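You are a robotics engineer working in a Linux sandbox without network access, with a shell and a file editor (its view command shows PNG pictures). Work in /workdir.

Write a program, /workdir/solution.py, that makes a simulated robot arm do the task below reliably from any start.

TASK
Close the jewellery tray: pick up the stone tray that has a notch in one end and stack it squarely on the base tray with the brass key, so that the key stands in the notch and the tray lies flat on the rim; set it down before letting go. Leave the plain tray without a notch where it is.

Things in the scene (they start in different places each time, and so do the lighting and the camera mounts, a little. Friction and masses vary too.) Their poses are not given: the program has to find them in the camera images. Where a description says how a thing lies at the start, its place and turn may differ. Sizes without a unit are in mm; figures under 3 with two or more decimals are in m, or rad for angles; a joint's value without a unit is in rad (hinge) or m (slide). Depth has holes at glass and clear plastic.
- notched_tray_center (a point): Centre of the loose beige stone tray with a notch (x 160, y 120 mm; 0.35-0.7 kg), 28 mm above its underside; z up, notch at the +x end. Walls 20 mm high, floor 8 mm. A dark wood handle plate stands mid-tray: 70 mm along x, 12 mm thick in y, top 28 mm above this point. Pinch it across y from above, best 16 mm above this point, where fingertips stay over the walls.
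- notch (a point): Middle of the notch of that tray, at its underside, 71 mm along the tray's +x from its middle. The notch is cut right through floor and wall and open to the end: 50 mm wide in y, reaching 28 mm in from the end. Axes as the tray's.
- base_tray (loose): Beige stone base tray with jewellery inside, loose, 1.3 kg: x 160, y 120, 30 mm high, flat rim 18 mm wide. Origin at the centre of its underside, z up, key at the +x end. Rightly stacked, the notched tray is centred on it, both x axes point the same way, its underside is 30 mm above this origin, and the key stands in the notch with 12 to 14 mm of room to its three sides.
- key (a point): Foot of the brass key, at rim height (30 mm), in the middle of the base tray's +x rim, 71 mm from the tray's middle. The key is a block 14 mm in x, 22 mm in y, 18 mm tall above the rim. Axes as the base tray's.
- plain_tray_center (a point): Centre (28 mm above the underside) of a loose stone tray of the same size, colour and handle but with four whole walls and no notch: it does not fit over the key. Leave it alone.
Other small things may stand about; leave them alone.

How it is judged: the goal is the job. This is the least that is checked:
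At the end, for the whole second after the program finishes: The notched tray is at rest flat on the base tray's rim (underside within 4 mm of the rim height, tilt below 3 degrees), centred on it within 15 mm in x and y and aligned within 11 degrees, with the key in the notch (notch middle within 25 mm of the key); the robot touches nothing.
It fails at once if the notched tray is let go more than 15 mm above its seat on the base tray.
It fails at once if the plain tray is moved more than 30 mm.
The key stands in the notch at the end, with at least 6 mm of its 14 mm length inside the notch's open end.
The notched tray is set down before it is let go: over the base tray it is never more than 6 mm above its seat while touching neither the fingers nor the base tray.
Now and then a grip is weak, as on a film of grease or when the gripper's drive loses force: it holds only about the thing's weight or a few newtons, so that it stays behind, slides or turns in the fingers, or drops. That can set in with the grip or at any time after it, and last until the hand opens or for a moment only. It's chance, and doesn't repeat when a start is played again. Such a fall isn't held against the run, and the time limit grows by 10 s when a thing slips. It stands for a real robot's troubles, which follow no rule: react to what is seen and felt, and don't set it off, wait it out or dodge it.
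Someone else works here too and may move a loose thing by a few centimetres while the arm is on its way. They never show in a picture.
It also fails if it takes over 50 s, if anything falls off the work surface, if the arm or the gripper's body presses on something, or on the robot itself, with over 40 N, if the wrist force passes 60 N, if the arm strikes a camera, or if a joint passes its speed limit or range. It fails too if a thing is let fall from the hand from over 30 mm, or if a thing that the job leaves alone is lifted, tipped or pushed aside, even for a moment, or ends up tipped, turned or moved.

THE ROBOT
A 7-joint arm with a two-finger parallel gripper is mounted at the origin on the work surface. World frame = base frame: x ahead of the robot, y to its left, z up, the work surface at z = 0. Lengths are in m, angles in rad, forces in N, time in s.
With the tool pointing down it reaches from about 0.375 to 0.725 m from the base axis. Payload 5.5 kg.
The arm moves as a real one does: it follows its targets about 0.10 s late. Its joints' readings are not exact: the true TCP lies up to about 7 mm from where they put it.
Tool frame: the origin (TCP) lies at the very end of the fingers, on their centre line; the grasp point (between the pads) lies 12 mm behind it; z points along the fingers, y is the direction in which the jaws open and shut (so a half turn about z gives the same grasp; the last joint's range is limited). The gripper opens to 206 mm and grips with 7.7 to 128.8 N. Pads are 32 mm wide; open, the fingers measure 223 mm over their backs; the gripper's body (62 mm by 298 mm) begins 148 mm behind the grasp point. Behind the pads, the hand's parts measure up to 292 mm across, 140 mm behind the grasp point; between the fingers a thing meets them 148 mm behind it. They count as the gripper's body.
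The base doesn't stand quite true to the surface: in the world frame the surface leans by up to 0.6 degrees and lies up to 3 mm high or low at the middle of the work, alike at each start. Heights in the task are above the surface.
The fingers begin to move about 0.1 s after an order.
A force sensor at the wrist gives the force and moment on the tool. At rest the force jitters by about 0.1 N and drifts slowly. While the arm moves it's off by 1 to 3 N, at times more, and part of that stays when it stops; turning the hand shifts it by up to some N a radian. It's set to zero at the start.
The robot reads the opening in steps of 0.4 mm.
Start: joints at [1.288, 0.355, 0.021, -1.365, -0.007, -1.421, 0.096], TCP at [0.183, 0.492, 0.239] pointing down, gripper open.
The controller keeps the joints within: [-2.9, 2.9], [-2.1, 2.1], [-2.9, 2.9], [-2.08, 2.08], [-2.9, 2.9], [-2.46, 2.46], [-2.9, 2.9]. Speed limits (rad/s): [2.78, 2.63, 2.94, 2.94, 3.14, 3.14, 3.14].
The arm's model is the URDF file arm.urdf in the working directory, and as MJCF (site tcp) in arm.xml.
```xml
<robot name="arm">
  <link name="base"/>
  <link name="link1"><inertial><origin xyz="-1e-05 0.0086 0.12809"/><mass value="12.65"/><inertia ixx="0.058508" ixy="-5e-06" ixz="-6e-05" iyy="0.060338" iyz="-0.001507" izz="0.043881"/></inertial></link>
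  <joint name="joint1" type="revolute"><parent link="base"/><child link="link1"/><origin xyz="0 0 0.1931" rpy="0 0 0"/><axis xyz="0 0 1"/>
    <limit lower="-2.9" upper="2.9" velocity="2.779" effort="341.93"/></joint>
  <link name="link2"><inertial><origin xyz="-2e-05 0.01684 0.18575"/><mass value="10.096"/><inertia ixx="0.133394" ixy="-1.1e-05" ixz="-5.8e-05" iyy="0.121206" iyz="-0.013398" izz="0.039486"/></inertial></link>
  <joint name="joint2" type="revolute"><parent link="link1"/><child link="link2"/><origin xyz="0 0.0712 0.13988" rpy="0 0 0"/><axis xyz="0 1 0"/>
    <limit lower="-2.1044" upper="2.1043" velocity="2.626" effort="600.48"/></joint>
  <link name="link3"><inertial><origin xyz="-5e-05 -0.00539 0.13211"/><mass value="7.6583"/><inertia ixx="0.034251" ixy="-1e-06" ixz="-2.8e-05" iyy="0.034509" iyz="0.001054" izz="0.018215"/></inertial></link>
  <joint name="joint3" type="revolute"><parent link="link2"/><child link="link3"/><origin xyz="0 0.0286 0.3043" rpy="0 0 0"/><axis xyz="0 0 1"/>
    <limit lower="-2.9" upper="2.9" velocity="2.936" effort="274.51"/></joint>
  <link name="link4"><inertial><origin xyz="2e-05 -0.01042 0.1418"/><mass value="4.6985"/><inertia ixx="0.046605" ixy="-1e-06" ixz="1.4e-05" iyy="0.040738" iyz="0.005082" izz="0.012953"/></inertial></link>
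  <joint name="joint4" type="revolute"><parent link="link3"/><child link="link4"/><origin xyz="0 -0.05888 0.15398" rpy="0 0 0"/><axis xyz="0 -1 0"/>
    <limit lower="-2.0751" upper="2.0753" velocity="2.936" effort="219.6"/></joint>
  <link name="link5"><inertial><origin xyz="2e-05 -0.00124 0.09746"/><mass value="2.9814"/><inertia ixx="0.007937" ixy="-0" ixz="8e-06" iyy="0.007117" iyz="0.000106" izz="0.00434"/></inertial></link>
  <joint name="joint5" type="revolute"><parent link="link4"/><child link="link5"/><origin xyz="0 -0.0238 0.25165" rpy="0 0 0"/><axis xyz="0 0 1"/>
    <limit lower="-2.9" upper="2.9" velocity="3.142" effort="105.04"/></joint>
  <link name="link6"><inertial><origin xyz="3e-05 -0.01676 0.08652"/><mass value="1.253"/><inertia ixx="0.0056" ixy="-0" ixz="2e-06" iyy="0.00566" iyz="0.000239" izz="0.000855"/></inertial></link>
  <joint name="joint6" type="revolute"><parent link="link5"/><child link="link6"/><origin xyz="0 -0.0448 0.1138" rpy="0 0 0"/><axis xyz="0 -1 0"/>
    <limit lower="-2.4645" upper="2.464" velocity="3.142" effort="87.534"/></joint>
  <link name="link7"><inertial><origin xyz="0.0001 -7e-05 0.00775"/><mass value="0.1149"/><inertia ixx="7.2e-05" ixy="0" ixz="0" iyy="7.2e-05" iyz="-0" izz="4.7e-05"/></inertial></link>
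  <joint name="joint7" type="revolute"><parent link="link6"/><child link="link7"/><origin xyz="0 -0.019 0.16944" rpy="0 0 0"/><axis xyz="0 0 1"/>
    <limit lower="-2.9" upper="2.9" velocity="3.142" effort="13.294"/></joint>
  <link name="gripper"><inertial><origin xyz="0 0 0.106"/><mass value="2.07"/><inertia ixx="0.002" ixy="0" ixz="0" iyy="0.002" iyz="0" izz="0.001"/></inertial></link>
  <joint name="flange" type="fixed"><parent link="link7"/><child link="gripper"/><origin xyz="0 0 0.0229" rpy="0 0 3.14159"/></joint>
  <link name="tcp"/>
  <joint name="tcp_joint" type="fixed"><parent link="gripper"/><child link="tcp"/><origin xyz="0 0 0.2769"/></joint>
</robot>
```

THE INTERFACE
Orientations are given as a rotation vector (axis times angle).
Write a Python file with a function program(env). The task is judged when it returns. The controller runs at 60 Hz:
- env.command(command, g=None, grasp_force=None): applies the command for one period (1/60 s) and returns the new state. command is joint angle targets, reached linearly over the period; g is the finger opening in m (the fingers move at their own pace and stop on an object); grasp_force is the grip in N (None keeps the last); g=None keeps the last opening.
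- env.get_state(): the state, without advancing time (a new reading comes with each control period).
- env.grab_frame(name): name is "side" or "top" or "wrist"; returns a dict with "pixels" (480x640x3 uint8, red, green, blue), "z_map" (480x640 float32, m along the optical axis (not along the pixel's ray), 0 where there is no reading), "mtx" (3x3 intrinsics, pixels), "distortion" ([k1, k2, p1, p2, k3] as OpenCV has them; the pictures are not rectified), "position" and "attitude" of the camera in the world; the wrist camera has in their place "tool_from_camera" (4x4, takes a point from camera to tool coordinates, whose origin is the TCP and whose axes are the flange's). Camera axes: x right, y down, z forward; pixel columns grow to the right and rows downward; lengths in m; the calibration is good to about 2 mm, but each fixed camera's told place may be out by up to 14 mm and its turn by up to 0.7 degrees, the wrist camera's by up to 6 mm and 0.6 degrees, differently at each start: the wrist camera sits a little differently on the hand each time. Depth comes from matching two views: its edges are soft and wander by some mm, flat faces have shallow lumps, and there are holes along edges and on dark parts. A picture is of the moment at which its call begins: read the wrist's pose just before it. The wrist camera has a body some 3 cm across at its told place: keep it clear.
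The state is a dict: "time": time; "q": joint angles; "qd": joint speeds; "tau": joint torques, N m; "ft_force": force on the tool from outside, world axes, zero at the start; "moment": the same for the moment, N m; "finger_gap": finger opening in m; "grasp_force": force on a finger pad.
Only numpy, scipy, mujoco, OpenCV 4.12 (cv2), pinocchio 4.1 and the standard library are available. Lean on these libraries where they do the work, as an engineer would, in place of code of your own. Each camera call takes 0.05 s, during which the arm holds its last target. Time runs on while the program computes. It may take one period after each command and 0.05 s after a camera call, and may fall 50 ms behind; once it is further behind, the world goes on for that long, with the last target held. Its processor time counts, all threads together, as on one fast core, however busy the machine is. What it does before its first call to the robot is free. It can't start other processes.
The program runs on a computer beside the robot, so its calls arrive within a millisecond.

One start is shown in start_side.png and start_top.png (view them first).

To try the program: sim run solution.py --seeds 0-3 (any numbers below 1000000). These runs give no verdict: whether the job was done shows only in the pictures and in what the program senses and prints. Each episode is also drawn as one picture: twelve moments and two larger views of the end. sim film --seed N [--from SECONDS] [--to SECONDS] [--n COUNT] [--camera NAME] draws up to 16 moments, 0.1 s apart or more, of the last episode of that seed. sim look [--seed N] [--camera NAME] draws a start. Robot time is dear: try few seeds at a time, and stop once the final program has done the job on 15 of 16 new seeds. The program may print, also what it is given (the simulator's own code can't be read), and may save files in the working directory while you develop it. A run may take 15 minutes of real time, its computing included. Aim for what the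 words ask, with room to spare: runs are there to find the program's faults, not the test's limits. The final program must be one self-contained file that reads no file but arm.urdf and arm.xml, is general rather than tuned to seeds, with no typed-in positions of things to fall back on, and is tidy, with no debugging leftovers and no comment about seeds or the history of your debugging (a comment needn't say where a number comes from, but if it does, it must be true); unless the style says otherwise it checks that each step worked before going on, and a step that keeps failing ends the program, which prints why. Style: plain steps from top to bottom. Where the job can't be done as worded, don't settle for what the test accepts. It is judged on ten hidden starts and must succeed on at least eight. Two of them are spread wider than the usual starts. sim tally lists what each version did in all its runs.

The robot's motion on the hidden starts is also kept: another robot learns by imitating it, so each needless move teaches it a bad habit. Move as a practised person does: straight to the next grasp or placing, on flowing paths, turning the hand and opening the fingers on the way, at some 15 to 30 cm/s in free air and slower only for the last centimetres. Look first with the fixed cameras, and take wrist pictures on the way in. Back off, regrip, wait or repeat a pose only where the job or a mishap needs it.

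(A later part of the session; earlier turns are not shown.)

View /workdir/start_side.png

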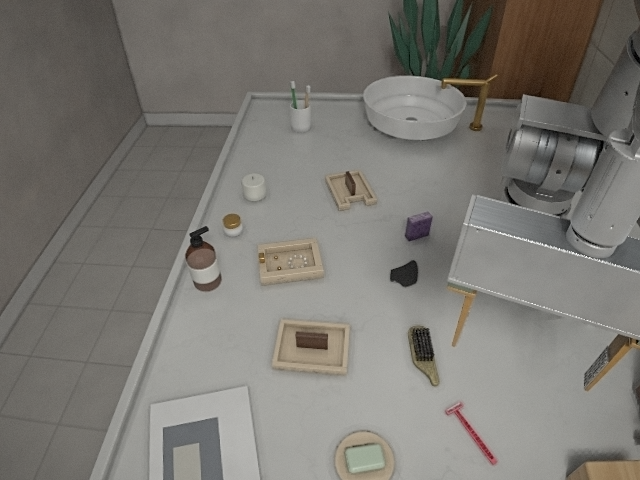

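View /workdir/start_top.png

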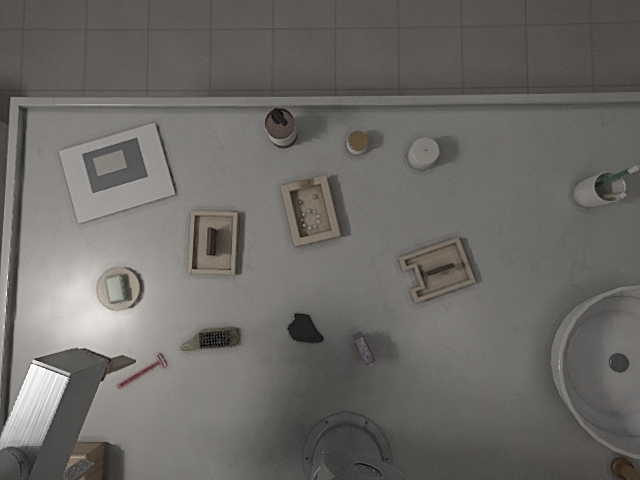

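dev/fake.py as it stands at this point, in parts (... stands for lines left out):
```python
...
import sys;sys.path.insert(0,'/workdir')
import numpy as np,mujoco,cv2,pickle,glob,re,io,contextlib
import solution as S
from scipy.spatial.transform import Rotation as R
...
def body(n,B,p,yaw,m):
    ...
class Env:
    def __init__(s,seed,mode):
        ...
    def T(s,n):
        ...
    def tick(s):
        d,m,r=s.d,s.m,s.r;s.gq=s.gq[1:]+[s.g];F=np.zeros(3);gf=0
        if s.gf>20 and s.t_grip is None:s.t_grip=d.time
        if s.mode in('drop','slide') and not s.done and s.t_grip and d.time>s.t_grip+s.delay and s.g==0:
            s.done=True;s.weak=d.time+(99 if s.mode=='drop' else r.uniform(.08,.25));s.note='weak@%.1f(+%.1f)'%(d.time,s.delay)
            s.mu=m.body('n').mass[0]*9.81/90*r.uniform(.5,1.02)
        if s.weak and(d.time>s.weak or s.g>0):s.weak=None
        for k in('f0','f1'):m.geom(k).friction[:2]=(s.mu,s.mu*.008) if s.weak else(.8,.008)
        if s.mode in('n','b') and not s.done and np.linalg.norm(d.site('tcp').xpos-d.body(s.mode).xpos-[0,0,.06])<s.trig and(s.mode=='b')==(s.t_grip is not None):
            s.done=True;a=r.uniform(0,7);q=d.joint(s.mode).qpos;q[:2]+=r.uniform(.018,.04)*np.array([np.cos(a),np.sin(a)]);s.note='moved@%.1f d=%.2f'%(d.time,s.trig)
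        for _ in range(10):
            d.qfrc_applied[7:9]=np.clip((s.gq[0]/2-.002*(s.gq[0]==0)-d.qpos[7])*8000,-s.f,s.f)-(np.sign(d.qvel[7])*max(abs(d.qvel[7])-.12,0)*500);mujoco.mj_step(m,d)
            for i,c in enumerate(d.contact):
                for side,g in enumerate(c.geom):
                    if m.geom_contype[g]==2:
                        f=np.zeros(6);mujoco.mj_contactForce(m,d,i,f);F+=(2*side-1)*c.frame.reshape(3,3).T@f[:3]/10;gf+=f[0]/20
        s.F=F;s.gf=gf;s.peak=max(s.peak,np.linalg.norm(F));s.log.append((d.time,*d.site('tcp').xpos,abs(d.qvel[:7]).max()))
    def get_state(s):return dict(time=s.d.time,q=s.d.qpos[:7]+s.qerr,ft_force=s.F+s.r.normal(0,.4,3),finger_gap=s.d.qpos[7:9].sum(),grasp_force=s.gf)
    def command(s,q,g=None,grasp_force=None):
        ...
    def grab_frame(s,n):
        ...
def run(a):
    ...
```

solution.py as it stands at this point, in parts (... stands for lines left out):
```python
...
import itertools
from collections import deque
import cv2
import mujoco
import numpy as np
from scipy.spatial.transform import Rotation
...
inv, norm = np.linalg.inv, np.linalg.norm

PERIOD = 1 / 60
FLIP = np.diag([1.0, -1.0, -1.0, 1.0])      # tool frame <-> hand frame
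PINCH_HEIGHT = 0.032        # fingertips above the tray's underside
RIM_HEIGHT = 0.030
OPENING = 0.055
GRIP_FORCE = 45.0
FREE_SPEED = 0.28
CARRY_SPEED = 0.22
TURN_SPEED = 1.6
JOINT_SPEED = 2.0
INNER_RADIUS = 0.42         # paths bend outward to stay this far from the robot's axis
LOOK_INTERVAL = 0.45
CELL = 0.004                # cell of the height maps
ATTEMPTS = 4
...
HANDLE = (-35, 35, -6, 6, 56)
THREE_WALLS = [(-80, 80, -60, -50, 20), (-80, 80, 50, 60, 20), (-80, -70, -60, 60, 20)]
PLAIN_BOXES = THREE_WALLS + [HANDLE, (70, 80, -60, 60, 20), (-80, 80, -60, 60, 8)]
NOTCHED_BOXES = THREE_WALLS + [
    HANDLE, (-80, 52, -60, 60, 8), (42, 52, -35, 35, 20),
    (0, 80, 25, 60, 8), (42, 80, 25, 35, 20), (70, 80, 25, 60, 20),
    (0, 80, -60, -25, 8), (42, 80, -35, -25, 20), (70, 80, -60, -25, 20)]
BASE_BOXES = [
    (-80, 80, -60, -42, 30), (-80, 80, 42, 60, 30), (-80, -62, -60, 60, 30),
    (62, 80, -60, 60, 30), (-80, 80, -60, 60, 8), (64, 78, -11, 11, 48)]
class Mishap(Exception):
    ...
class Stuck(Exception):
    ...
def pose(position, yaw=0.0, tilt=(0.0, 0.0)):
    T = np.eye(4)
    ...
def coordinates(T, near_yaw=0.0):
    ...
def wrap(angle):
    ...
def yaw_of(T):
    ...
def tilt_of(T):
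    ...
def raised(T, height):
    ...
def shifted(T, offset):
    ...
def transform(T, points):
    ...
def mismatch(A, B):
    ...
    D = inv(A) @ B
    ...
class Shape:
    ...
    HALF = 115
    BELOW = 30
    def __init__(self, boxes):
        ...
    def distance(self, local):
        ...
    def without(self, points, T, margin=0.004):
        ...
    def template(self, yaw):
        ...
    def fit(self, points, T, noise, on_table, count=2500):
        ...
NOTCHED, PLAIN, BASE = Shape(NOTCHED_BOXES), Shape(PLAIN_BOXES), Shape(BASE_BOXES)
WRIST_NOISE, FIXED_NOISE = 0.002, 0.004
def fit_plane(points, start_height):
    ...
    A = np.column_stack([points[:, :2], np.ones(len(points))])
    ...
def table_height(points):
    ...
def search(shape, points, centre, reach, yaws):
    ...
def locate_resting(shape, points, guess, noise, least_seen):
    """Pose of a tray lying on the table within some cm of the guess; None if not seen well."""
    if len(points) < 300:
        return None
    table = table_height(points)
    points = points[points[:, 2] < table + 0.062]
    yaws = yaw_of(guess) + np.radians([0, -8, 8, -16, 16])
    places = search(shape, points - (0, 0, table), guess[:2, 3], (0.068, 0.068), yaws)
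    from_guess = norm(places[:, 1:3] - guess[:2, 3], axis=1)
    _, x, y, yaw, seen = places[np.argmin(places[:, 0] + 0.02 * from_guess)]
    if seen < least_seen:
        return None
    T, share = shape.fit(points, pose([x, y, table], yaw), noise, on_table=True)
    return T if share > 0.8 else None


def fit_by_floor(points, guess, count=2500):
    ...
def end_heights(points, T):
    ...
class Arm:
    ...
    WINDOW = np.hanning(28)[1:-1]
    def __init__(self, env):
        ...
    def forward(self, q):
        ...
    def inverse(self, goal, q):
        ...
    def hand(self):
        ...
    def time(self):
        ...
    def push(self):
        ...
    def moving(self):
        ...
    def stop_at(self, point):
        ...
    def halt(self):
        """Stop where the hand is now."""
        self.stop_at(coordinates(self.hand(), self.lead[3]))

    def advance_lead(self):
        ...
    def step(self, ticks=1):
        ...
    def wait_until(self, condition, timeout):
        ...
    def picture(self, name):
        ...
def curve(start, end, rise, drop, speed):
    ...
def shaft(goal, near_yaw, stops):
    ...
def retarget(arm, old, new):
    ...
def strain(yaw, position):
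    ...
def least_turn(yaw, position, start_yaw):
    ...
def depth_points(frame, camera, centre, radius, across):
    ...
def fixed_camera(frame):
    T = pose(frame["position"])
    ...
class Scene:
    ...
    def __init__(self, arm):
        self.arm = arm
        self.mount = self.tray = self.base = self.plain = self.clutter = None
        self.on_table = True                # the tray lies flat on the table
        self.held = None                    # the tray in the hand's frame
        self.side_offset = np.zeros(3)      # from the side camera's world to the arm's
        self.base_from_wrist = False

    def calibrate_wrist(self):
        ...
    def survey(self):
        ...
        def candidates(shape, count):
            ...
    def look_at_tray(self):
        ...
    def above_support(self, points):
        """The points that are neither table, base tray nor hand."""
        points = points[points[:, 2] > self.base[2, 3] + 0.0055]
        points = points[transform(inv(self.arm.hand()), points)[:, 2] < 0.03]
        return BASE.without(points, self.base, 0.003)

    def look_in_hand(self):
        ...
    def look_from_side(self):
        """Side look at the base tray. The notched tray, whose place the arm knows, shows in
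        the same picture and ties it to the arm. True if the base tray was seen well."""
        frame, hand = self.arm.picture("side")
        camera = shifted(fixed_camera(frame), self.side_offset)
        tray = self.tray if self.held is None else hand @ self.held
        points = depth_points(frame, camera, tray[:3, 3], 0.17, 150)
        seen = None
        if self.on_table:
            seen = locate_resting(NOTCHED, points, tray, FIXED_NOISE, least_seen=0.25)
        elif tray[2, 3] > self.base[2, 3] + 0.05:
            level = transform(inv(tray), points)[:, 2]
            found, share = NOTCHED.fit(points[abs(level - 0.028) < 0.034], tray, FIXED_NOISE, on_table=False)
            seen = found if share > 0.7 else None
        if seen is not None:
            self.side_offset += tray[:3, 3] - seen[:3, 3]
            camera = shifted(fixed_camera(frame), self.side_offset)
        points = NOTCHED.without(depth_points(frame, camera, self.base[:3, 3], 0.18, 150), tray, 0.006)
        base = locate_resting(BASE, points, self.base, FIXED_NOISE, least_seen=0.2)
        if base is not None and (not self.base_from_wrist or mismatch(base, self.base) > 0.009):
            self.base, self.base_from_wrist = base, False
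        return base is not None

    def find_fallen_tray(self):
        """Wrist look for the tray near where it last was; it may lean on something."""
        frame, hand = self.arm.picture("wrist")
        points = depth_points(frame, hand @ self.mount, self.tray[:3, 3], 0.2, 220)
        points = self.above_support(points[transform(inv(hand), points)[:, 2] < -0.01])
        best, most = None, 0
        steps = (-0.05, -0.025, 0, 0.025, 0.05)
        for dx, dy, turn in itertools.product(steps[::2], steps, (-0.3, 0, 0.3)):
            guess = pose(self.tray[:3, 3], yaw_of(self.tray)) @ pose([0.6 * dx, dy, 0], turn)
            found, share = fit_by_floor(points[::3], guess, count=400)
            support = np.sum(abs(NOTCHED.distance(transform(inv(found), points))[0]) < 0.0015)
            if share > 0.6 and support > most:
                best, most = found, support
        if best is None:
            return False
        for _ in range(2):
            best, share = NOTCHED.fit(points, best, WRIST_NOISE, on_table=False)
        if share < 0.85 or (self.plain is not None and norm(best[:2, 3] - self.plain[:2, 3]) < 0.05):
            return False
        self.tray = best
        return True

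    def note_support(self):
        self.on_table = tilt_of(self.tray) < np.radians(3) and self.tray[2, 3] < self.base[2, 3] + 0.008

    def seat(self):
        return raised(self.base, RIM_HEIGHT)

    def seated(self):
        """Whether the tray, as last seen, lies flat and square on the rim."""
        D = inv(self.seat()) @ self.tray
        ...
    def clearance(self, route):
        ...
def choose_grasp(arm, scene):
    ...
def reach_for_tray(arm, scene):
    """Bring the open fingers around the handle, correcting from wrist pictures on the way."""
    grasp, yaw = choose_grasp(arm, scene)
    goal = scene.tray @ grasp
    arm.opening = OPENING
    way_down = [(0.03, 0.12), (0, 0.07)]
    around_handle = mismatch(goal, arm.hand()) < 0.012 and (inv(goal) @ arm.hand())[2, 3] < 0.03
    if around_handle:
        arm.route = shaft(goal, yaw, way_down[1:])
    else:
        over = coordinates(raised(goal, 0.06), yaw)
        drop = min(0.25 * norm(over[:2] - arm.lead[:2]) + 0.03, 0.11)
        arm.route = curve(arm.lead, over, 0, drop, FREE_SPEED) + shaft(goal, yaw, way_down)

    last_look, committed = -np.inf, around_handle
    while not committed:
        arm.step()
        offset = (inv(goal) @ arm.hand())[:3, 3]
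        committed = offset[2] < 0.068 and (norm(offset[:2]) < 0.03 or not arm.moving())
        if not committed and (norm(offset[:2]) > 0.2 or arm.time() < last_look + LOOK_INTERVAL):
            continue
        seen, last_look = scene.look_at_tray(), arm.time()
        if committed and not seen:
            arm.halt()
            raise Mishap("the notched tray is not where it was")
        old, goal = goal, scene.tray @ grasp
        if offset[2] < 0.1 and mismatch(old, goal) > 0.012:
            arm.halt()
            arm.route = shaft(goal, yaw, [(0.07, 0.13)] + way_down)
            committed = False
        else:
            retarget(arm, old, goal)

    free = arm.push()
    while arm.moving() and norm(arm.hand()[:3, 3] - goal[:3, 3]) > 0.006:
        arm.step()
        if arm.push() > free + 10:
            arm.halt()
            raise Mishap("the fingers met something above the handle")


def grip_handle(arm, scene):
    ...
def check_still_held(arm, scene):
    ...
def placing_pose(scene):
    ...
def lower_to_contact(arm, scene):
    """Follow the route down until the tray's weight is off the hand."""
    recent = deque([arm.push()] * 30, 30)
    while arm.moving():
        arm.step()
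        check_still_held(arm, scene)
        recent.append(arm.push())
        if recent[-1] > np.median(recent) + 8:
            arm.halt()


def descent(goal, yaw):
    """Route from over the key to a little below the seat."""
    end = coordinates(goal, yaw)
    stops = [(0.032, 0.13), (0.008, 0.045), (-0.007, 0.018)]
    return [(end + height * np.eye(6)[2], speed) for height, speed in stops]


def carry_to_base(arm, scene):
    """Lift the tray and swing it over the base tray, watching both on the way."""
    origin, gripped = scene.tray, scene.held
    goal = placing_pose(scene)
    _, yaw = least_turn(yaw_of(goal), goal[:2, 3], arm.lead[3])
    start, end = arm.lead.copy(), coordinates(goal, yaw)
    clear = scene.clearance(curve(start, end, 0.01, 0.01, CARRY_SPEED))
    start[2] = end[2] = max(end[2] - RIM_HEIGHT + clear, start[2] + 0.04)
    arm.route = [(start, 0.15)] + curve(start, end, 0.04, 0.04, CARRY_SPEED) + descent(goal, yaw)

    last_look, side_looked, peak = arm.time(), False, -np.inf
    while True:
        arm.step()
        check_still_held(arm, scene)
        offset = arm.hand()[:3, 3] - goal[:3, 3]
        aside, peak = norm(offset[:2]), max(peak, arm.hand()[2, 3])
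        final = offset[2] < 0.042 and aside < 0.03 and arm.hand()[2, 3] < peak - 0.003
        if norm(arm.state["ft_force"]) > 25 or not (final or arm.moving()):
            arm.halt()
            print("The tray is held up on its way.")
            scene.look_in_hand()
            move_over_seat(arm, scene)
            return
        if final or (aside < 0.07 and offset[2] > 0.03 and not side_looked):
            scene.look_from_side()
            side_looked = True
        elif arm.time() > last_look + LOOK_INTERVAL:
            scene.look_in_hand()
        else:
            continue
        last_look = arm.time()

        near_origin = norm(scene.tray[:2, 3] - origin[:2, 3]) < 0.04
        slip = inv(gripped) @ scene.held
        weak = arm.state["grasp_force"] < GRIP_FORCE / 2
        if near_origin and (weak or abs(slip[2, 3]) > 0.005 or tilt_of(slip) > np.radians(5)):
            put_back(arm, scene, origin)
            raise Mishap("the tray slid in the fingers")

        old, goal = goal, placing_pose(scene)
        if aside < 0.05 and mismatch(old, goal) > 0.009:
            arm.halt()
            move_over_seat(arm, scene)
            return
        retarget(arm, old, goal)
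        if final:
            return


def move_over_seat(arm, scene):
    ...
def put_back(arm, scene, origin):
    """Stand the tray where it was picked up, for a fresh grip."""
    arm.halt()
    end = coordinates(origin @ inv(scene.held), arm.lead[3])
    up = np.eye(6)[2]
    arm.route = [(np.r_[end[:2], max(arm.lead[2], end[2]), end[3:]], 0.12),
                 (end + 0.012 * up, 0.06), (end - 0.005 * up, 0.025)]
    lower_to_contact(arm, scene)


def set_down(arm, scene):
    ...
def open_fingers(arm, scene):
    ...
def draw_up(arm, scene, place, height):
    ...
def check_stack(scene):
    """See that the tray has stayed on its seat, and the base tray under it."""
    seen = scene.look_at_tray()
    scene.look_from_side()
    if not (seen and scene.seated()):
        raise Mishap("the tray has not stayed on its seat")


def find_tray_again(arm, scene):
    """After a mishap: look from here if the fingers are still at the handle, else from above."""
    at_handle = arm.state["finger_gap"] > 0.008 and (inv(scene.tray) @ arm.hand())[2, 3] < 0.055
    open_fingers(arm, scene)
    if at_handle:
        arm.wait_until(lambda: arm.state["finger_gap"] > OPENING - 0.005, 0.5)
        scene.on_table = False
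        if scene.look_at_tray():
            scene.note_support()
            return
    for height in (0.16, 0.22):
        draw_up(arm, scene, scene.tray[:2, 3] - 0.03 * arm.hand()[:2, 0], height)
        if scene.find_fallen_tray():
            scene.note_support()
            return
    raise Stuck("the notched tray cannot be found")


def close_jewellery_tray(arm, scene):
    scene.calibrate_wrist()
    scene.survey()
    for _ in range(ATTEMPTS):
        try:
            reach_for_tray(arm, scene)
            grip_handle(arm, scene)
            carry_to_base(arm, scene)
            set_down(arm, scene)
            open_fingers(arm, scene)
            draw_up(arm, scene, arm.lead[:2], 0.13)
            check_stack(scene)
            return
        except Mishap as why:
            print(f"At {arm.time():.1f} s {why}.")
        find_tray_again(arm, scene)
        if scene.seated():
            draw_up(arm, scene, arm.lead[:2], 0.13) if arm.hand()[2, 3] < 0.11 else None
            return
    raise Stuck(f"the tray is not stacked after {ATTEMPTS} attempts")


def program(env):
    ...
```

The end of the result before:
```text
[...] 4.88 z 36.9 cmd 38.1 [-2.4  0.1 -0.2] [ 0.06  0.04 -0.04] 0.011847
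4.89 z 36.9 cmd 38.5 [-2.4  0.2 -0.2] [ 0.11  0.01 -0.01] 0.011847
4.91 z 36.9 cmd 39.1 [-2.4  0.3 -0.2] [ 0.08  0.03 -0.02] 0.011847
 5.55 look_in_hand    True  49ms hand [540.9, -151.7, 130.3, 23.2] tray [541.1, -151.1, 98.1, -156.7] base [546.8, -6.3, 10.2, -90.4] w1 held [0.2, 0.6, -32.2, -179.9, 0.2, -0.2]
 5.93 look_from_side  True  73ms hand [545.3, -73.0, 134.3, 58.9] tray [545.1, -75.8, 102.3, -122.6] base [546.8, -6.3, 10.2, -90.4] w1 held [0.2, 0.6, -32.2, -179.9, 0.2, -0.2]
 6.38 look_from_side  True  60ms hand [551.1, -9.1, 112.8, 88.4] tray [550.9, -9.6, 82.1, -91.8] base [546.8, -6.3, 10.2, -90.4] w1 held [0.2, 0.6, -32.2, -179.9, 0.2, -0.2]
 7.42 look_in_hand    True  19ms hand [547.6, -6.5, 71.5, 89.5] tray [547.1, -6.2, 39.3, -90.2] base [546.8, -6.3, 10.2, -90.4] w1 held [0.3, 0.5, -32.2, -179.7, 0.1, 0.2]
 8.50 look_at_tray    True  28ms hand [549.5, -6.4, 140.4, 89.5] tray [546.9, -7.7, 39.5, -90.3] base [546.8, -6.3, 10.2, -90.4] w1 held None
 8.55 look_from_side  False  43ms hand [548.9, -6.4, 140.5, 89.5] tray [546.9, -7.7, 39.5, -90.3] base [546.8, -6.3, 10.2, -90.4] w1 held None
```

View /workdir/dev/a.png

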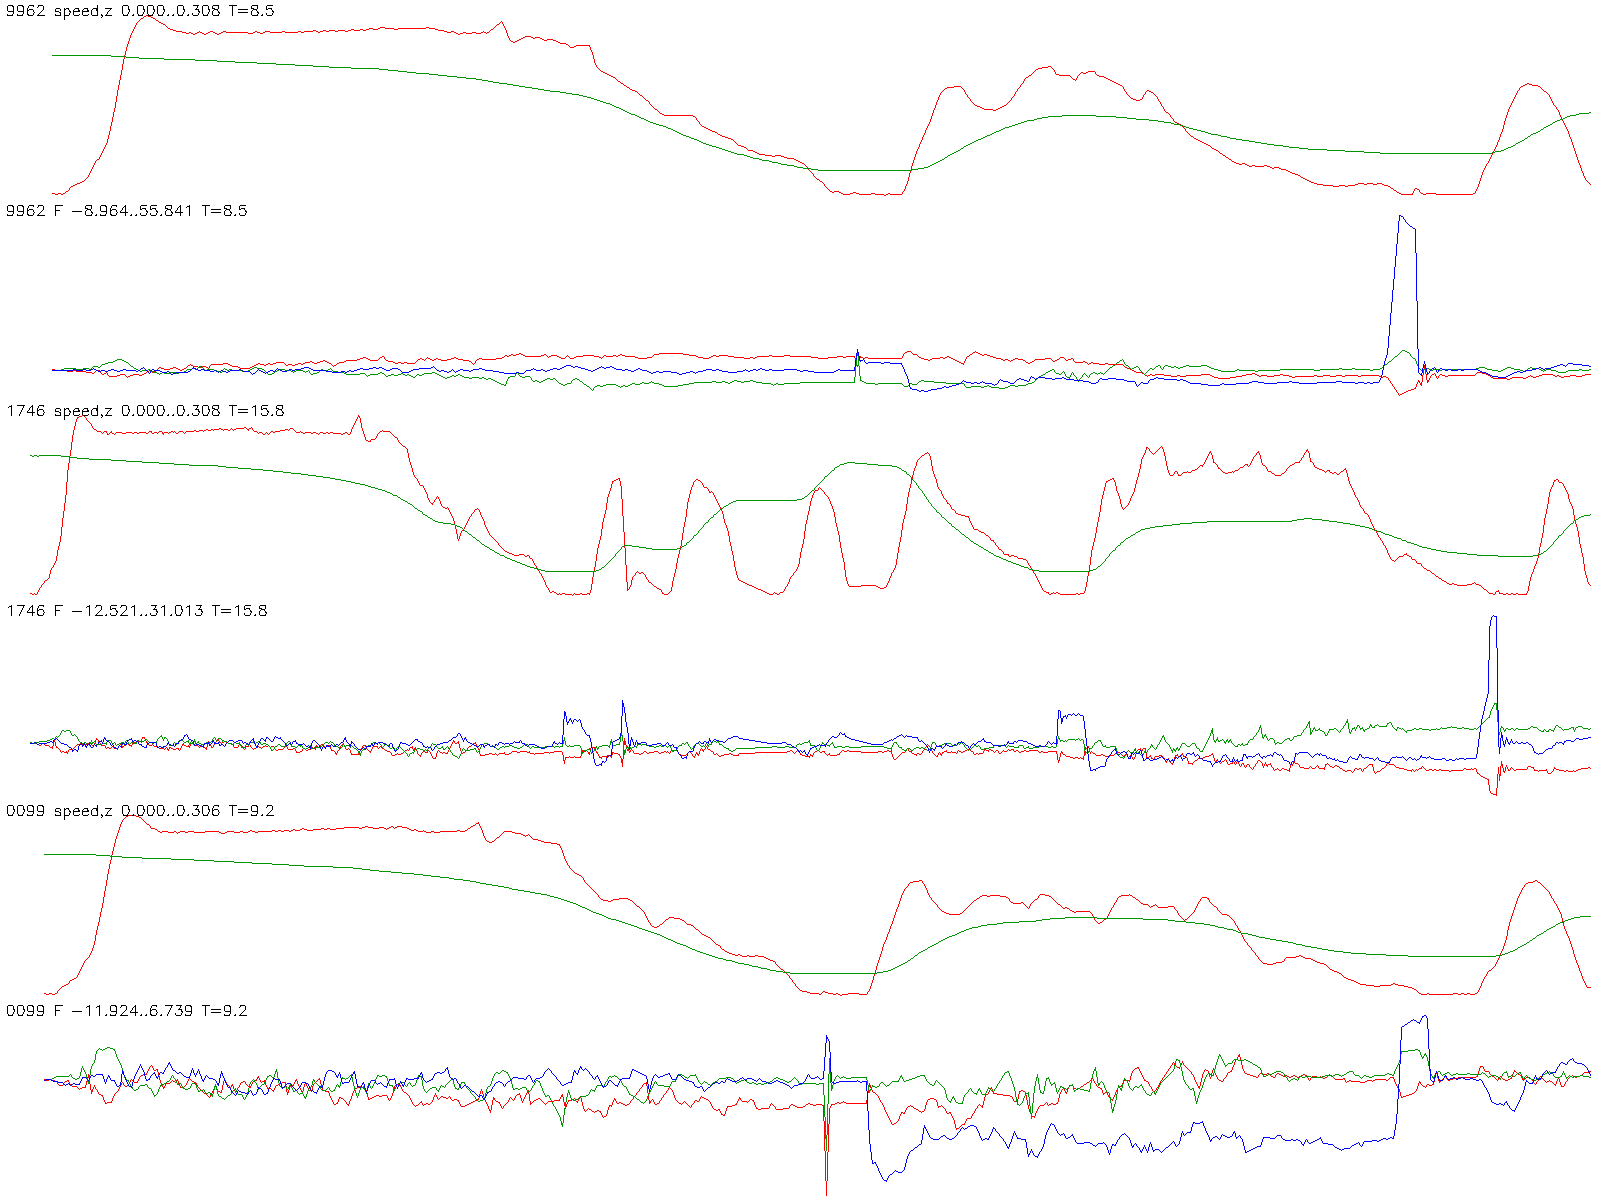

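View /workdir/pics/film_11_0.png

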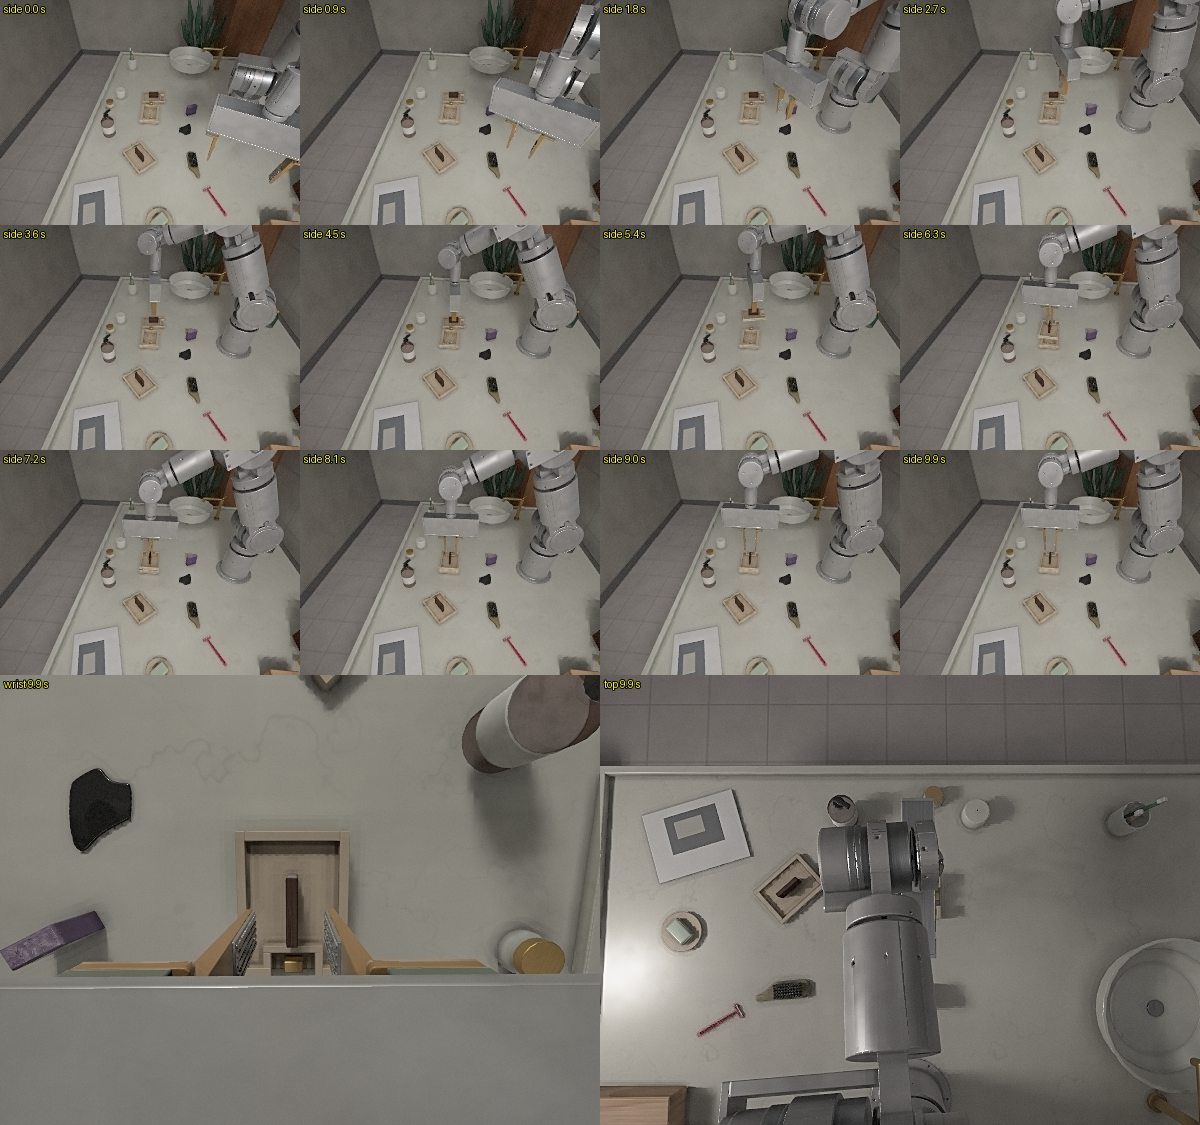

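```bash
cd /workdir; python3 - <<'E'
s=open('solution.py').read()
def rep(a,b):
    global s
    assert s.count(a)==1,a
    s=s.replace(a,b)
rep('GRIP_FORCE = 45.0','GRIP_FORCE = 28.0')
rep('''        self.stop_at(coordinates(self.hand(), self.lead[3]))
''','''        self.stop_at(coordinates(self.hand(), self.lead[3]))
        self.step(6)
''')
rep('(0.068, 0.068)','(0.08, 0.08)')
rep('''        points = points[points[:, 2] > self.base[2, 3] + 0.0055]
''','''        low = points[points[:, 2] < self.base[2, 3] + 0.015]
        if len(low) > 50:
            points = points[points[:, 2] > table_height(low) + 0.004]
''')
rep('''        self.base_from_wrist = False

''','''        self.base_in_side = None            # the base tray in the side camera's world
        self.base_from_wrist = False

''')
i=s.index('        if seen is not None:\n            self.side_offset');j=s.index('    def find_fallen_tray')
s=s[:i]+'''        if seen is not None:
            self.side_offset += tray[:3, 3] - seen[:3, 3]
            camera = shifted(fixed_camera(frame), self.side_offset)

        points = NOTCHED.without(depth_points(frame, camera, self.base[:3, 3], 0.18, 150), tray, 0.006)
        base = locate_resting(BASE, points, self.base, FIXED_NOISE, least_seen=0.2)
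        if base is not None:
            self.base_in_side = shifted(base, -self.side_offset)
            if mismatch(base, self.base) > 0.009:
                self.base_from_wrist = False
        if self.base_in_side is not None and not self.base_from_wrist:
            self.base = shifted(self.base_in_side, self.side_offset)
        return base is not None

'''+s[j:]
rep('''    scene.survey()
''','''    scene.survey()
    scene.look_from_side()
''')
rep('''    around_handle = mismatch(goal, arm.hand()) < 0.012 and (inv(goal) @ arm.hand())[2, 3] < 0.03
    if around_handle:''','''    lined_up = mismatch(goal, arm.hand()) < 0.012 and (inv(goal) @ arm.hand())[2, 3] < 0.068
    if lined_up:''')
rep('-np.inf, around_handle','-np.inf, lined_up')
rep('np.median(recent) + 8','np.median(recent) + 4.5')
rep("until the tray's weight is off the hand","until the tray is felt to touch")
rep('[(0.032, 0.13), (0.008, 0.045), (-0.007, 0.018)]','[(0.032, 0.13), (0.012, 0.05), (0.006, 0.025), (-0.007, 0.011)]')
rep('(end + 0.012 * up, 0.06), (end - 0.005 * up, 0.025)','(end + 0.012 * up, 0.06), (end - 0.005 * up, 0.015)')
rep('''            side_looked = True
        elif''','''            side_looked = True
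            if final:
                scene.look_in_hand()
        elif''')
i=s.index('def find_tray_again');j=s.index('def close_jewellery_tray')
s=s[:i]+'''def find_tray_again(arm, scene):
    """After a mishap: open the fingers and look from here, then if need be from higher up."""
    at_handle = arm.state["finger_gap"] > 0.008 and (inv(scene.tray) @ arm.hand())[2, 3] < 0.055
    open_fingers(arm, scene)
    arm.wait_until(lambda: arm.state["finger_gap"] > OPENING - 0.01, 0.5)
    scene.on_table = not at_handle
    found = scene.look_at_tray()
    for height in (0.17, 0.23):
        if not found:
            draw_up(arm, scene, scene.tray[:2, 3] - 0.03 * arm.hand()[:2, 0], height)
            found = scene.find_fallen_tray()
    if not found:
        raise Stuck("the notched tray cannot be found")
    scene.on_table = tilt_of(scene.tray) < np.radians(3) and scene.tray[2, 3] < scene.base[2, 3] + 0.012


'''+s[j:]
rep('''
    def note_support(self):
        self.on_table = tilt_of(self.tray) < np.radians(3) and self.tray[2, 3] < self.base[2, 3] + 0.008
''','')
rep('''            draw_up(arm, scene, arm.lead[:2], 0.13) if arm.hand()[2, 3] < 0.11 else None
''','''            if arm.hand()[2, 3] < scene.base[2, 3] + 0.11:
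                draw_up(arm, scene, arm.lead[:2], 0.13)
''')
open('solution.py','w').write(s)
E
sed -i 's|/90\*r.uniform|/56*r.uniform|; s/s.gf>20/s.gf>15/' dev/fake.py
export OMP_NUM_THREADS=1 OPENBLAS_NUM_THREADS=1; time python3 dev/fake.py drop,slide 0 48 | cut -c1-260
```

```text
ok  0 drop off [-0.4  0.8 30. ] yaw -0.0 F 16 qd 1.7 plain 0 weak@4.5(+1.4) | At 4.8 s the tray slipped out of the fingers. Stacked after 15.1 s
ok  1 drop off [-0.1  1.  30. ] yaw -0.4 F 17 qd 2.2 plain 0 weak@4.7(+0.0) | At 5.3 s the tray slipped out of the fingers. Stacked after 11.5 s
ok  2 drop off [ 1.7  1.  30. ] yaw -0.8 F 17 qd 2.5 plain 0 weak@4.6(+1.5) | At 4.8 s the tray slipped out of the fingers. Stacked after 11.2 s
ok  3 drop off [-0.2  0.3 30. ] yaw -0.1 F 26 qd 0.9 plain 0 weak@5.1(+2.5) | At 5.3 s the tray slipped out of the fingers. Stacked after 11.6 s
ok  4 drop off [-4.2  0.1 30. ] yaw 0.1 F 21 qd 1.6 plain 0 weak@4.1(+1.4) | At 4.2 s the tray slipped out of the fingers. Stacked after 10.1 s
ok  5 drop off [-0.1 -0.4 30. ] yaw 0.4 F 11 qd 1.7 plain 0 weak@5.6(+2.4) | Stacked after 6.8 s
ok  6 drop off [ 2.  -0.6 30. ] yaw -0.1 F 14 qd 1.5 plain 0 weak@8.3(+2.9) | Stacked after 9.5 s
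ok  7 drop off [ 1.5 -2.6 30. ] yaw -0.4 F 18 qd 2.0 plain 0 weak@4.0(+1.0) | At 4.2 s the tray slipped out of the fingers. Stacked after 10.2 s
ok  8 drop off [ 0.4 -0.4 30. ] yaw -0.0 F 14 qd 1.4 plain 0 weak@4.5(+1.3) | At 4.7 s the tray slipped out of the fingers. Stacked after 10.7 s
ok  9 drop off [-1.3 -1.1 30. ] yaw 0.4 F 12 qd 1.2 plain 0 weak@5.4(+0.3) | At 5.6 s the tray slipped out of the fingers. Stacked after 12.0 s
ok  10 drop off [-2.   0.6 30. ] yaw 0.4 F 24 qd 1.4 plain 0 weak@3.1(+0.3) | At 3.3 s the tray slipped out of the fingers. Stacked after 9.2 s
ok  11 drop off [-1.8 -2.2 30. ] yaw 0.3 F 17 qd 1.5 plain 0 weak@5.4(+0.0) | At 5.9 s the tray slipped out of the fingers. Stacked after 12.6 s
ok  12 drop off [ 0.7  1.3 30. ] yaw -0.2 F 16 qd 0.6 plain 0 weak@2.9(+-0.0) | At 3.5 s the tray slipped out of the fingers. Stacked after 9.6 s
ok  13 drop off [-0.3 -1.1 30. ] yaw -0.0 F 33 qd 1.9 plain 0 weak@3.3(+0.1) | At 4.2 s the tray slid in the fingers. Stacked after 9.6 s
ok  14 drop off [ 0.3 -0.  30. ] yaw -0.2 F 15 qd 1.3 plain 0 weak@7.2(+2.2) | Stacked after 9.5 s
ok  15 drop off [-1.3 -0.4 30. ] yaw 1.2 F 24 qd 1.5 plain 0 weak@3.4(+0.7) | At 3.7 s the tray slipped out of the fingers. Stacked after 10.2 s
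ok  16 drop off [-0.3  0.2 30. ] yaw -0.3 F 14 qd 1.0 plain 0 weak@5.4(+2.6) | Stacked after 7.0 s
BAD 17 drop off [  10.1 -153.7   15.3] yaw 38.9 F 24 qd 2.3 plain 0 weak@4.6(+1.5) | The tray does not sit on the rim.
At 6.4 s the tray slipped out of the fingers.
At 12.8 s the tray has not stayed on its seat.
At 18.8 s the tray has not stayed on its seat.
At 24.8 s the tray has not stayed on its seat.
Stopped: the tray is not stacked after 4 attempts.

BAD 18 drop off [  63.4 -119.5   18.4] yaw 68.0 F 13 qd 2.3 plain 0 weak@5.7(+2.5) | At 7.0 s the tray slipped out of the fingers.
At 11.1 s the notched tray is not where it was.
Stopped: the notched tray cannot be found.

ok  19 drop off [-0.7  0.3 30. ] yaw -0.4 F 20 qd 2.5 plain 0 weak@4.4(+1.3) | At 4.5 s the tray slipped out of the fingers. Stacked after 10.6 s
ok  20 drop off [-1.3  0.2 30. ] yaw 0.1 F 13 qd 2.1 plain 0 weak@5.4(+2.3) | Stacked after 6.7 s
ok  21 drop off [-3.9 -0.5 30. ] yaw 0.1 F 27 qd 1.6 plain 0 weak@5.6(+0.5) | At 5.8 s the tray slipped out of the fingers. Stacked after 12.6 s
ok  22 drop off [ 1.1  1.1 30. ] yaw -0.4 F 14 qd 1.8 plain 0 weak@4.5(+1.2) | At 4.6 s the tray slipped out of the fingers. Stacked after 10.3 s
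ok  23 drop off [-2.3 -0.5 30. ] yaw -0.1 F 39 qd 0.9 plain 0 weak@5.4(+0.4) | At 5.7 s the tray slipped out of the fingers. Stacked after 12.5 s
ok  24 drop off [ 1.3 -0.9 30. ] yaw 0.4 F 26 qd 0.8 plain 0 weak@5.4(+0.5) | At 5.6 s the tray slipped out of the fingers. Stacked after 12.0 s
ok  25 drop off [-0.5  1.5 30. ] yaw -0.2 F 14 qd 0.8 plain 0 weak@3.4(+-0.0) | At 4.0 s the tray slipped out of the fingers. Stacked after 9.4 s
ok  26 drop off [-2.4  0.2 30. ] yaw -0.8 F 18 qd 1.5 plain 0 weak@5.2(+2.1) | At 5.5 s the tray slipped out of the fingers. Stacked after 12.2 s
BAD 27 drop off [-19.7  17.5  30. ] yaw 90.0 F 19 qd 1.0 plain 0 weak@5.5(+0.2) | At 5.9 s the tray slipped out of the fingers.
Stacked after 15.4 s; seen off its seat by 0.8, 0.5, 0.8 mm and -0.4 degrees.

ok  28 drop off [-2.1  2.9 30. ] yaw -1.0 F 17 qd 0.9 plain 0 weak@5.9(+2.8) | Stacked after 7.1 s
ok  29 drop off [-1.9 -0.2 30. ] yaw 0.9 F 29 qd 1.6 plain 0 weak@3.7(+0.6) | At 4.0 s the tray slipped out of the fingers. Stacked after 9.8 s
ok  30 drop off [ 1.3  2.3 30. ] yaw 0.1 F 15 qd 2.3 plain 0 weak@5.4(+0.3) | At 5.7 s the tray slipped out of the fingers. Stacked after 11.4 s
ok  31 drop off [ 0.5 -2.7 30. ] yaw -0.5 F 26 qd 1.3 plain 0 weak@5.1(+2.2) | Stacked after 6.4 s
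ok  32 drop off [ 0.4 -2.3 30. ] yaw 0.0 F 17 qd 0.8 plain 0 weak@5.8(+3.0) | Stacked after 6.9 s
ok  33 drop off [-3.   4.5 30. ] yaw 0.3 F 11 qd 0.6 plain 0 weak@4.9(+2.1) | At 5.1 s the tray slipped out of the fingers. Stacked after 6.4 s
BAD 34 drop off [90.  48.5 31.6] yaw -19.3 F 21 qd 2.2 plain 0 weak@6.2(+1.4) | At 6.5 s the tray slipped out of the fingers.
At 24.5 s the notched tray is not where it was.
Stopped: the notched tray cannot be found.

ok  35 drop off [ 0.6 -0.8 30. ] yaw -0.0 F 19 qd 0.7 plain 0 weak@7.0(+2.5) | Stacked after 8.1 s
ok  36 drop off [ 0.3 -1.  30. ] yaw 0.0 F 31 qd 0.7 plain 0 weak@7.7(+2.7) | At 7.9 s the tray slipped out of the fingers. Stacked after 14.1 s
ok  37 drop off [-0.4  1.5 30. ] yaw 0.1 F 17 qd 1.1 plain 0 weak@6.3(+1.7) | At 6.6 s the tray slipped out of the fingers. At 12.9 s the tray has not stayed on its seat. Stacked after 19.4 s
ok  38 drop off [-4.4  0.3 30. ] yaw -0.7 F 29 qd 1.0 plain 0 weak@8.0(+2.7) | At 8.4 s the tray slipped out of the fingers. At 15.0 s the tray has not stayed on its seat. Stacked after 21.3 s
BAD 39 drop off [ 8.5 -0.8 30. ] yaw -0.1 F 27 qd 1.4 plain 0 weak@5.3(+2.7) | At 5.5 s the tray slipped out of the fingers.
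Stacked after 12.5 s; seen off its seat by 0.1, -0.3, 0.3 mm and 0.2 degrees.

ok  40 drop off [-3.1  2.5 30. ] yaw -0.2 F 16 qd 1.6 plain 0 weak@3.2(+0.6) | At 3.4 s the tray slipped out of the fingers. Stacked after 10.2 s
ok  41 drop off [ 0.2  1.5 30. ] yaw -0.7 F 25 qd 0.5 plain 0 weak@4.1(+1.0) | At 4.4 s the tray slipped out of the fingers. Stacked after 10.6 s
ok  42 drop off [ 2.  -2.6 30. ] yaw -0.2 F 13 qd 2.3 plain 0 weak@5.2(+0.3) | At 5.4 s the tray slipped out of the fingers. Stacked after 11.4 s
ok  43 drop off [-3.9  0.5 30. ] yaw -0.2 F 32 qd 1.6 plain 0 weak@4.2(+1.0) | At 4.5 s the tray slipped out of the fingers. Stacked after 10.6 s
ok  44 drop off [-1.6 -1.2 30. ] yaw 0.2 F 13 qd 2.0 plain 0 weak@5.6(+2.7) | Stacked after 6.9 s
BAD 45 drop off [17.7  5.9 41.4] yaw -1.5 F 21 qd 1.1 plain 0 weak@4.7(+1.4) | At 5.1 s the tray slipped out of the fingers.
At 7.5 s the notched tray is not where it was.
Stopped: the notched tray cannot be found.

ok  46 drop off [ 2.5 -1.2 30. ] yaw 0.2 F 28 qd 1.5 plain 0 weak@3.4(+0.4) | At 3.7 s the tray slipped out of the fingers. Stacked after 10.4 s
ok  47 drop off [ 0.8 -1.3 30. ] yaw -0.2 F 17 qd 0.7 plain 0 weak@7.4(+2.0) | At 7.6 s the tray slipped out of the fingers. Stacked after 13.4 s
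ok  0 slide off [-2.9 -0.5 30. ] yaw 0.4 F 36 qd 1.7 plain 0 weak@4.5(+1.4) | At 9.8 s the tray slid in the fingers. The tray is held up on its way. Stacked after 18.4 s
ok  1 slide off [ 0.2  0.6 30. ] yaw -0.5 F 19 qd 2.2 plain 0 weak@4.7(+0.0) | Stacked after 9.7 s
ok  2 slide off [-0.2  1.7 30. ] yaw -0.6 F 17 qd 2.5 plain 0 weak@4.6(+1.5) | Stacked after 7.7 s
ok  3 slide off [-0.8 -0.  30. ] yaw -0.1 F 14 qd 1.0 plain 0 weak@5.1(+2.5) | Stacked after 9.8 s
ok  4 slide off [-4.1  0.2 30. ] yaw -0.3 F 21 qd 1.6 plain 0 weak@4.1(+1.4) | At 4.2 s the tray slipped out of the fingers. Stacked after 10.1 s
ok  5 slide off [-0.8 -0.5 30. ] yaw 0.4 F 11 qd 1.7 plain 0 weak@5.6(+2.4) | Stacked after 6.7 s
ok  6 slide off [-0.2 -0.7 30. ] yaw 0.1 F 26 qd 1.5 plain 0 weak@8.3(+2.9) | The tray does not sit on the rim. Stacked after 12.0 s
ok  7 slide off [ 1.4 -3.  30. ] yaw -0.6 F 14 qd 2.0 plain 0 weak@4.0(+1.0) | Stacked after 7.7 s
ok  8 slide off [-0.3 -0.3 30. ] yaw 0.0 F 19 qd 1.4 plain 0 weak@4.5(+1.3) | At 4.7 s the tray slipped out of the fingers. Stacked after 10.7 s
ok  9 slide off [-1.1 -1.1 30. ] yaw 0.3 F 12 qd 1.2 plain 0 weak@5.4(+0.3) | At 5.6 s the tray slipped out of the fingers. Stacked after 12.0 s
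ok  10 slide off [-1.4  0.8 30. ] yaw 0.1 F 20 qd 1.4 plain 0 weak@3.1(+0.3) | At 4.5 s the tray slid in the fingers. Stacked after 10.0 s
ok  11 slide off [-1.1 -2.  30. ] yaw 0.3 F 13 qd 1.5 plain 0 weak@5.4(+0.0) | Stacked after 10.7 s
ok  12 slide off [ 1.2  1.4 30. ] yaw -0.4 F 16 qd 0.6 plain 0 weak@2.9(+-0.0) | Stacked after 7.7 s
ok  13 slide off [-0.3 -1.4 30. ] yaw 0.1 F 26 qd 1.9 plain 0 weak@3.3(+0.1) | At 4.9 s the tray slid in the fingers. Stacked after 10.1 s
BAD 14 slide off [-14.1 -22.2  30. ] yaw 4.9 F 15 qd 1.3 plain 0 weak@7.2(+2.2) | At 7.4 s the tray slipped out of the fingers.
At 8.7 s the notched tray is not where it was.
Stopped: the notched tray cannot be found.

ok  15 slide off [-1.1  0.4 30. ] yaw 0.5 F 10 qd 1.5 plain 0 weak@3.4(+0.7) | Stacked after 7.6 s
ok  16 slide off [ 5.2 -0.9 30. ] yaw -0.2 F 14 qd 1.0 plain 0 weak@5.4(+2.6) | At 5.6 s the tray slipped out of the fingers. Stacked after 6.9 s
ok  17 slide off [ 0.9 -0.8 30. ] yaw 0.5 F 19 qd 2.3 plain 0 weak@4.6(+1.5) | At 4.8 s the tray slipped out of the fingers. At 10.2 s the tray has not stayed on its seat. At 16.1 s the tray has not stayed on its seat. Stacked after 24.0 s
ok  18 slide off [-1.4 -0.4 30. ] yaw -0.0 F 13 qd 2.3 plain 0 weak@5.7(+2.5) | At 5.9 s the tray slipped out of the fingers. Stacked after 12.9 s
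ok  19 slide off [-0.4  0.6 30. ] yaw -0.1 F 33 qd 2.5 plain 0 weak@4.4(+1.3) | Stacked after 8.7 s
ok  20 slide off [-2.3  1.9 30. ] yaw -1.2 F 13 qd 2.1 plain 0 weak@5.4(+2.3) | The tray does not sit on the rim. Stacked after 9.2 s
ok  21 slide off [-4.1 -1.  30. ] yaw -0.4 F 27 qd 1.6 plain 0 weak@5.6(+0.5) | At 5.7 s the tray slipped out of the fingers. Stacked after 12.4 s
ok  22 slide off [ 1.8  0.2 30. ] yaw 0.6 F 11 qd 1.8 plain 0 weak@4.5(+1.2) | Stacked after 7.8 s
ok  23 slide off [-2.3 -0.5 30. ] yaw 0.3 F 27 qd 0.9 plain 0 weak@5.4(+0.4) | At 5.7 s the tray slipped out of the fingers. Stacked after 12.5 s
ok  24 slide off [ 1.5 -1.2 30. ] yaw -0.0 F 26 qd 0.9 plain 0 weak@5.4(+0.5) | Stacked after 9.8 s
ok  25 slide off [-0.6  1.8 30. ] yaw -0.6 F 16 qd 0.8 plain 0 weak@3.4(+-0.0) | Stacked after 7.5 s
ok  26 slide off [ 0.3 -2.2 30. ] yaw -0.9 F 18 qd 0.7 plain 0 weak@5.2(+2.1) | Stacked after 8.7 s
ok  27 slide off [-0.3  1.8 30. ] yaw -0.2 F 19 qd 1.4 plain 0 weak@5.5(+0.2) | At 7.0 s the tray slid in the fingers. Stacked after 14.2 s
ok  28 slide off [-1.5  3.1 30. ] yaw -1.0 F 17 qd 0.9 plain 0 weak@5.9(+2.8) | Stacked after 7.0 s
ok  29 slide off [-0.6 -0.4 30. ] yaw 1.0 F 29 qd 1.6 plain 0 weak@3.7(+0.6) | At 3.9 s the tray slipped out of the fingers. Stacked after 9.7 s
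ok  30 slide off [-7.8  1.2 30. ] yaw 0.5 F 13 qd 2.3 plain 0 weak@5.4(+0.3) | At 6.9 s the tray slid in the fingers. Stacked after 12.4 s
ok  31 slide off [ 1.8 -2.1 30. ] yaw -1.0 F 26 qd 1.3 plain 0 weak@5.1(+2.2) | Stacked after 6.2 s
ok  32 slide off [ 0.7 -2.3 30. ] yaw 0.1 F 17 qd 0.8 plain 0 weak@5.8(+3.0) | Stacked after 6.9 s
ok  33 slide off [-0.7 -1.2 30. ] yaw -0.2 F 11 qd 0.6 plain 0 weak@4.9(+2.1) | Stacked after 7.2 s
ok  34 slide off [-2.6  0.3 30. ] yaw 0.2 F 21 qd 0.8 plain 0 weak@6.2(+1.4) | Stacked after 13.3 s
ok  35 slide off [ 0.6 -0.9 30. ] yaw -0.0 F 19 qd 0.7 plain 0 weak@7.0(+2.5) | Stacked after 8.1 s
ok  36 slide off [-1.5 -0.5 30. ] yaw 0.3 F 31 qd 0.9 plain 0 weak@7.7(+2.7) | At 8.0 s the tray slipped out of the fingers. At 14.5 s the tray has not stayed on its seat. Stacked after 20.5 s
ok  37 slide off [ 5.7 -0.7 30. ] yaw -2.0 F 12 qd 1.1 plain 0 weak@6.3(+1.7) | At 10.7 s the tray has not stayed on its seat. Stacked after 16.8 s
ok  38 slide off [-4.7  0.5 30. ] yaw -1.1 F 24 qd 0.8 plain 0 weak@8.0(+2.7) | At 8.4 s the tray slipped out of the fingers. At 14.9 s the tray has not stayed on its seat. Stacked after 21.1 s
BAD 39 slide off [ 8.1 -0.4 30. ] yaw 0.2 F 27 qd 1.4 plain 0 weak@5.3(+2.7) | At 5.5 s the tray slipped out of the fingers.
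Stacked after 12.5 s; seen off its seat by 0.6, 0.0, 1.0 mm and 0.3 degrees.

ok  40 slide off [-4.9  3.5 30. ] yaw -0.0 F 16 qd 1.6 plain 0 weak@3.2(+0.6) | At 3.3 s the tray slipped out of the fingers. Stacked after 12.9 s
ok  41 slide off [ 1.5  0.8 30. ] yaw -0.1 F 23 qd 0.5 plain 0 weak@4.1(+1.0) | At 4.3 s the tray slipped out of the fingers. Stacked after 10.7 s
ok  42 slide off [ 2.5 -3.  30. ] yaw 0.1 F 18 qd 2.3 plain 0 weak@5.2(+0.3) | At 5.4 s the tray slipped out of the fingers. Stacked after 11.4 s
ok  43 slide off [-2.5 -0.5 30. ] yaw -0.5 F 11 qd 1.6 plain 0 weak@4.2(+1.0) | At 4.5 s the tray slipped out of the fingers. Stacked after 10.5 s
ok  44 slide off [-0.4 -1.2 30. ] yaw 0.2 F 13 qd 2.0 plain 0 weak@5.6(+2.7) | Stacked after 6.9 s
ok  45 slide off [ 3.2  1.  30. ] yaw -1.2 F 21 qd 1.1 plain 0 weak@4.7(+1.4) | Stacked after 7.6 s
ok  46 slide off [ 1.1 -2.4 30. ] yaw 0.2 F 27 qd 1.5 plain 0 weak@3.4(+0.4) | At 3.6 s the tray slipped out of the fingers. Stacked after 10.2 s
ok  47 slide off [ 1.5 -1.2 30. ] yaw -0.1 F 28 qd 0.8 plain 0 weak@7.4(+2.0) | Stacked after 11.0 s

real	3m42.450s
user	14m24.070s
sys	0m0.803s
```

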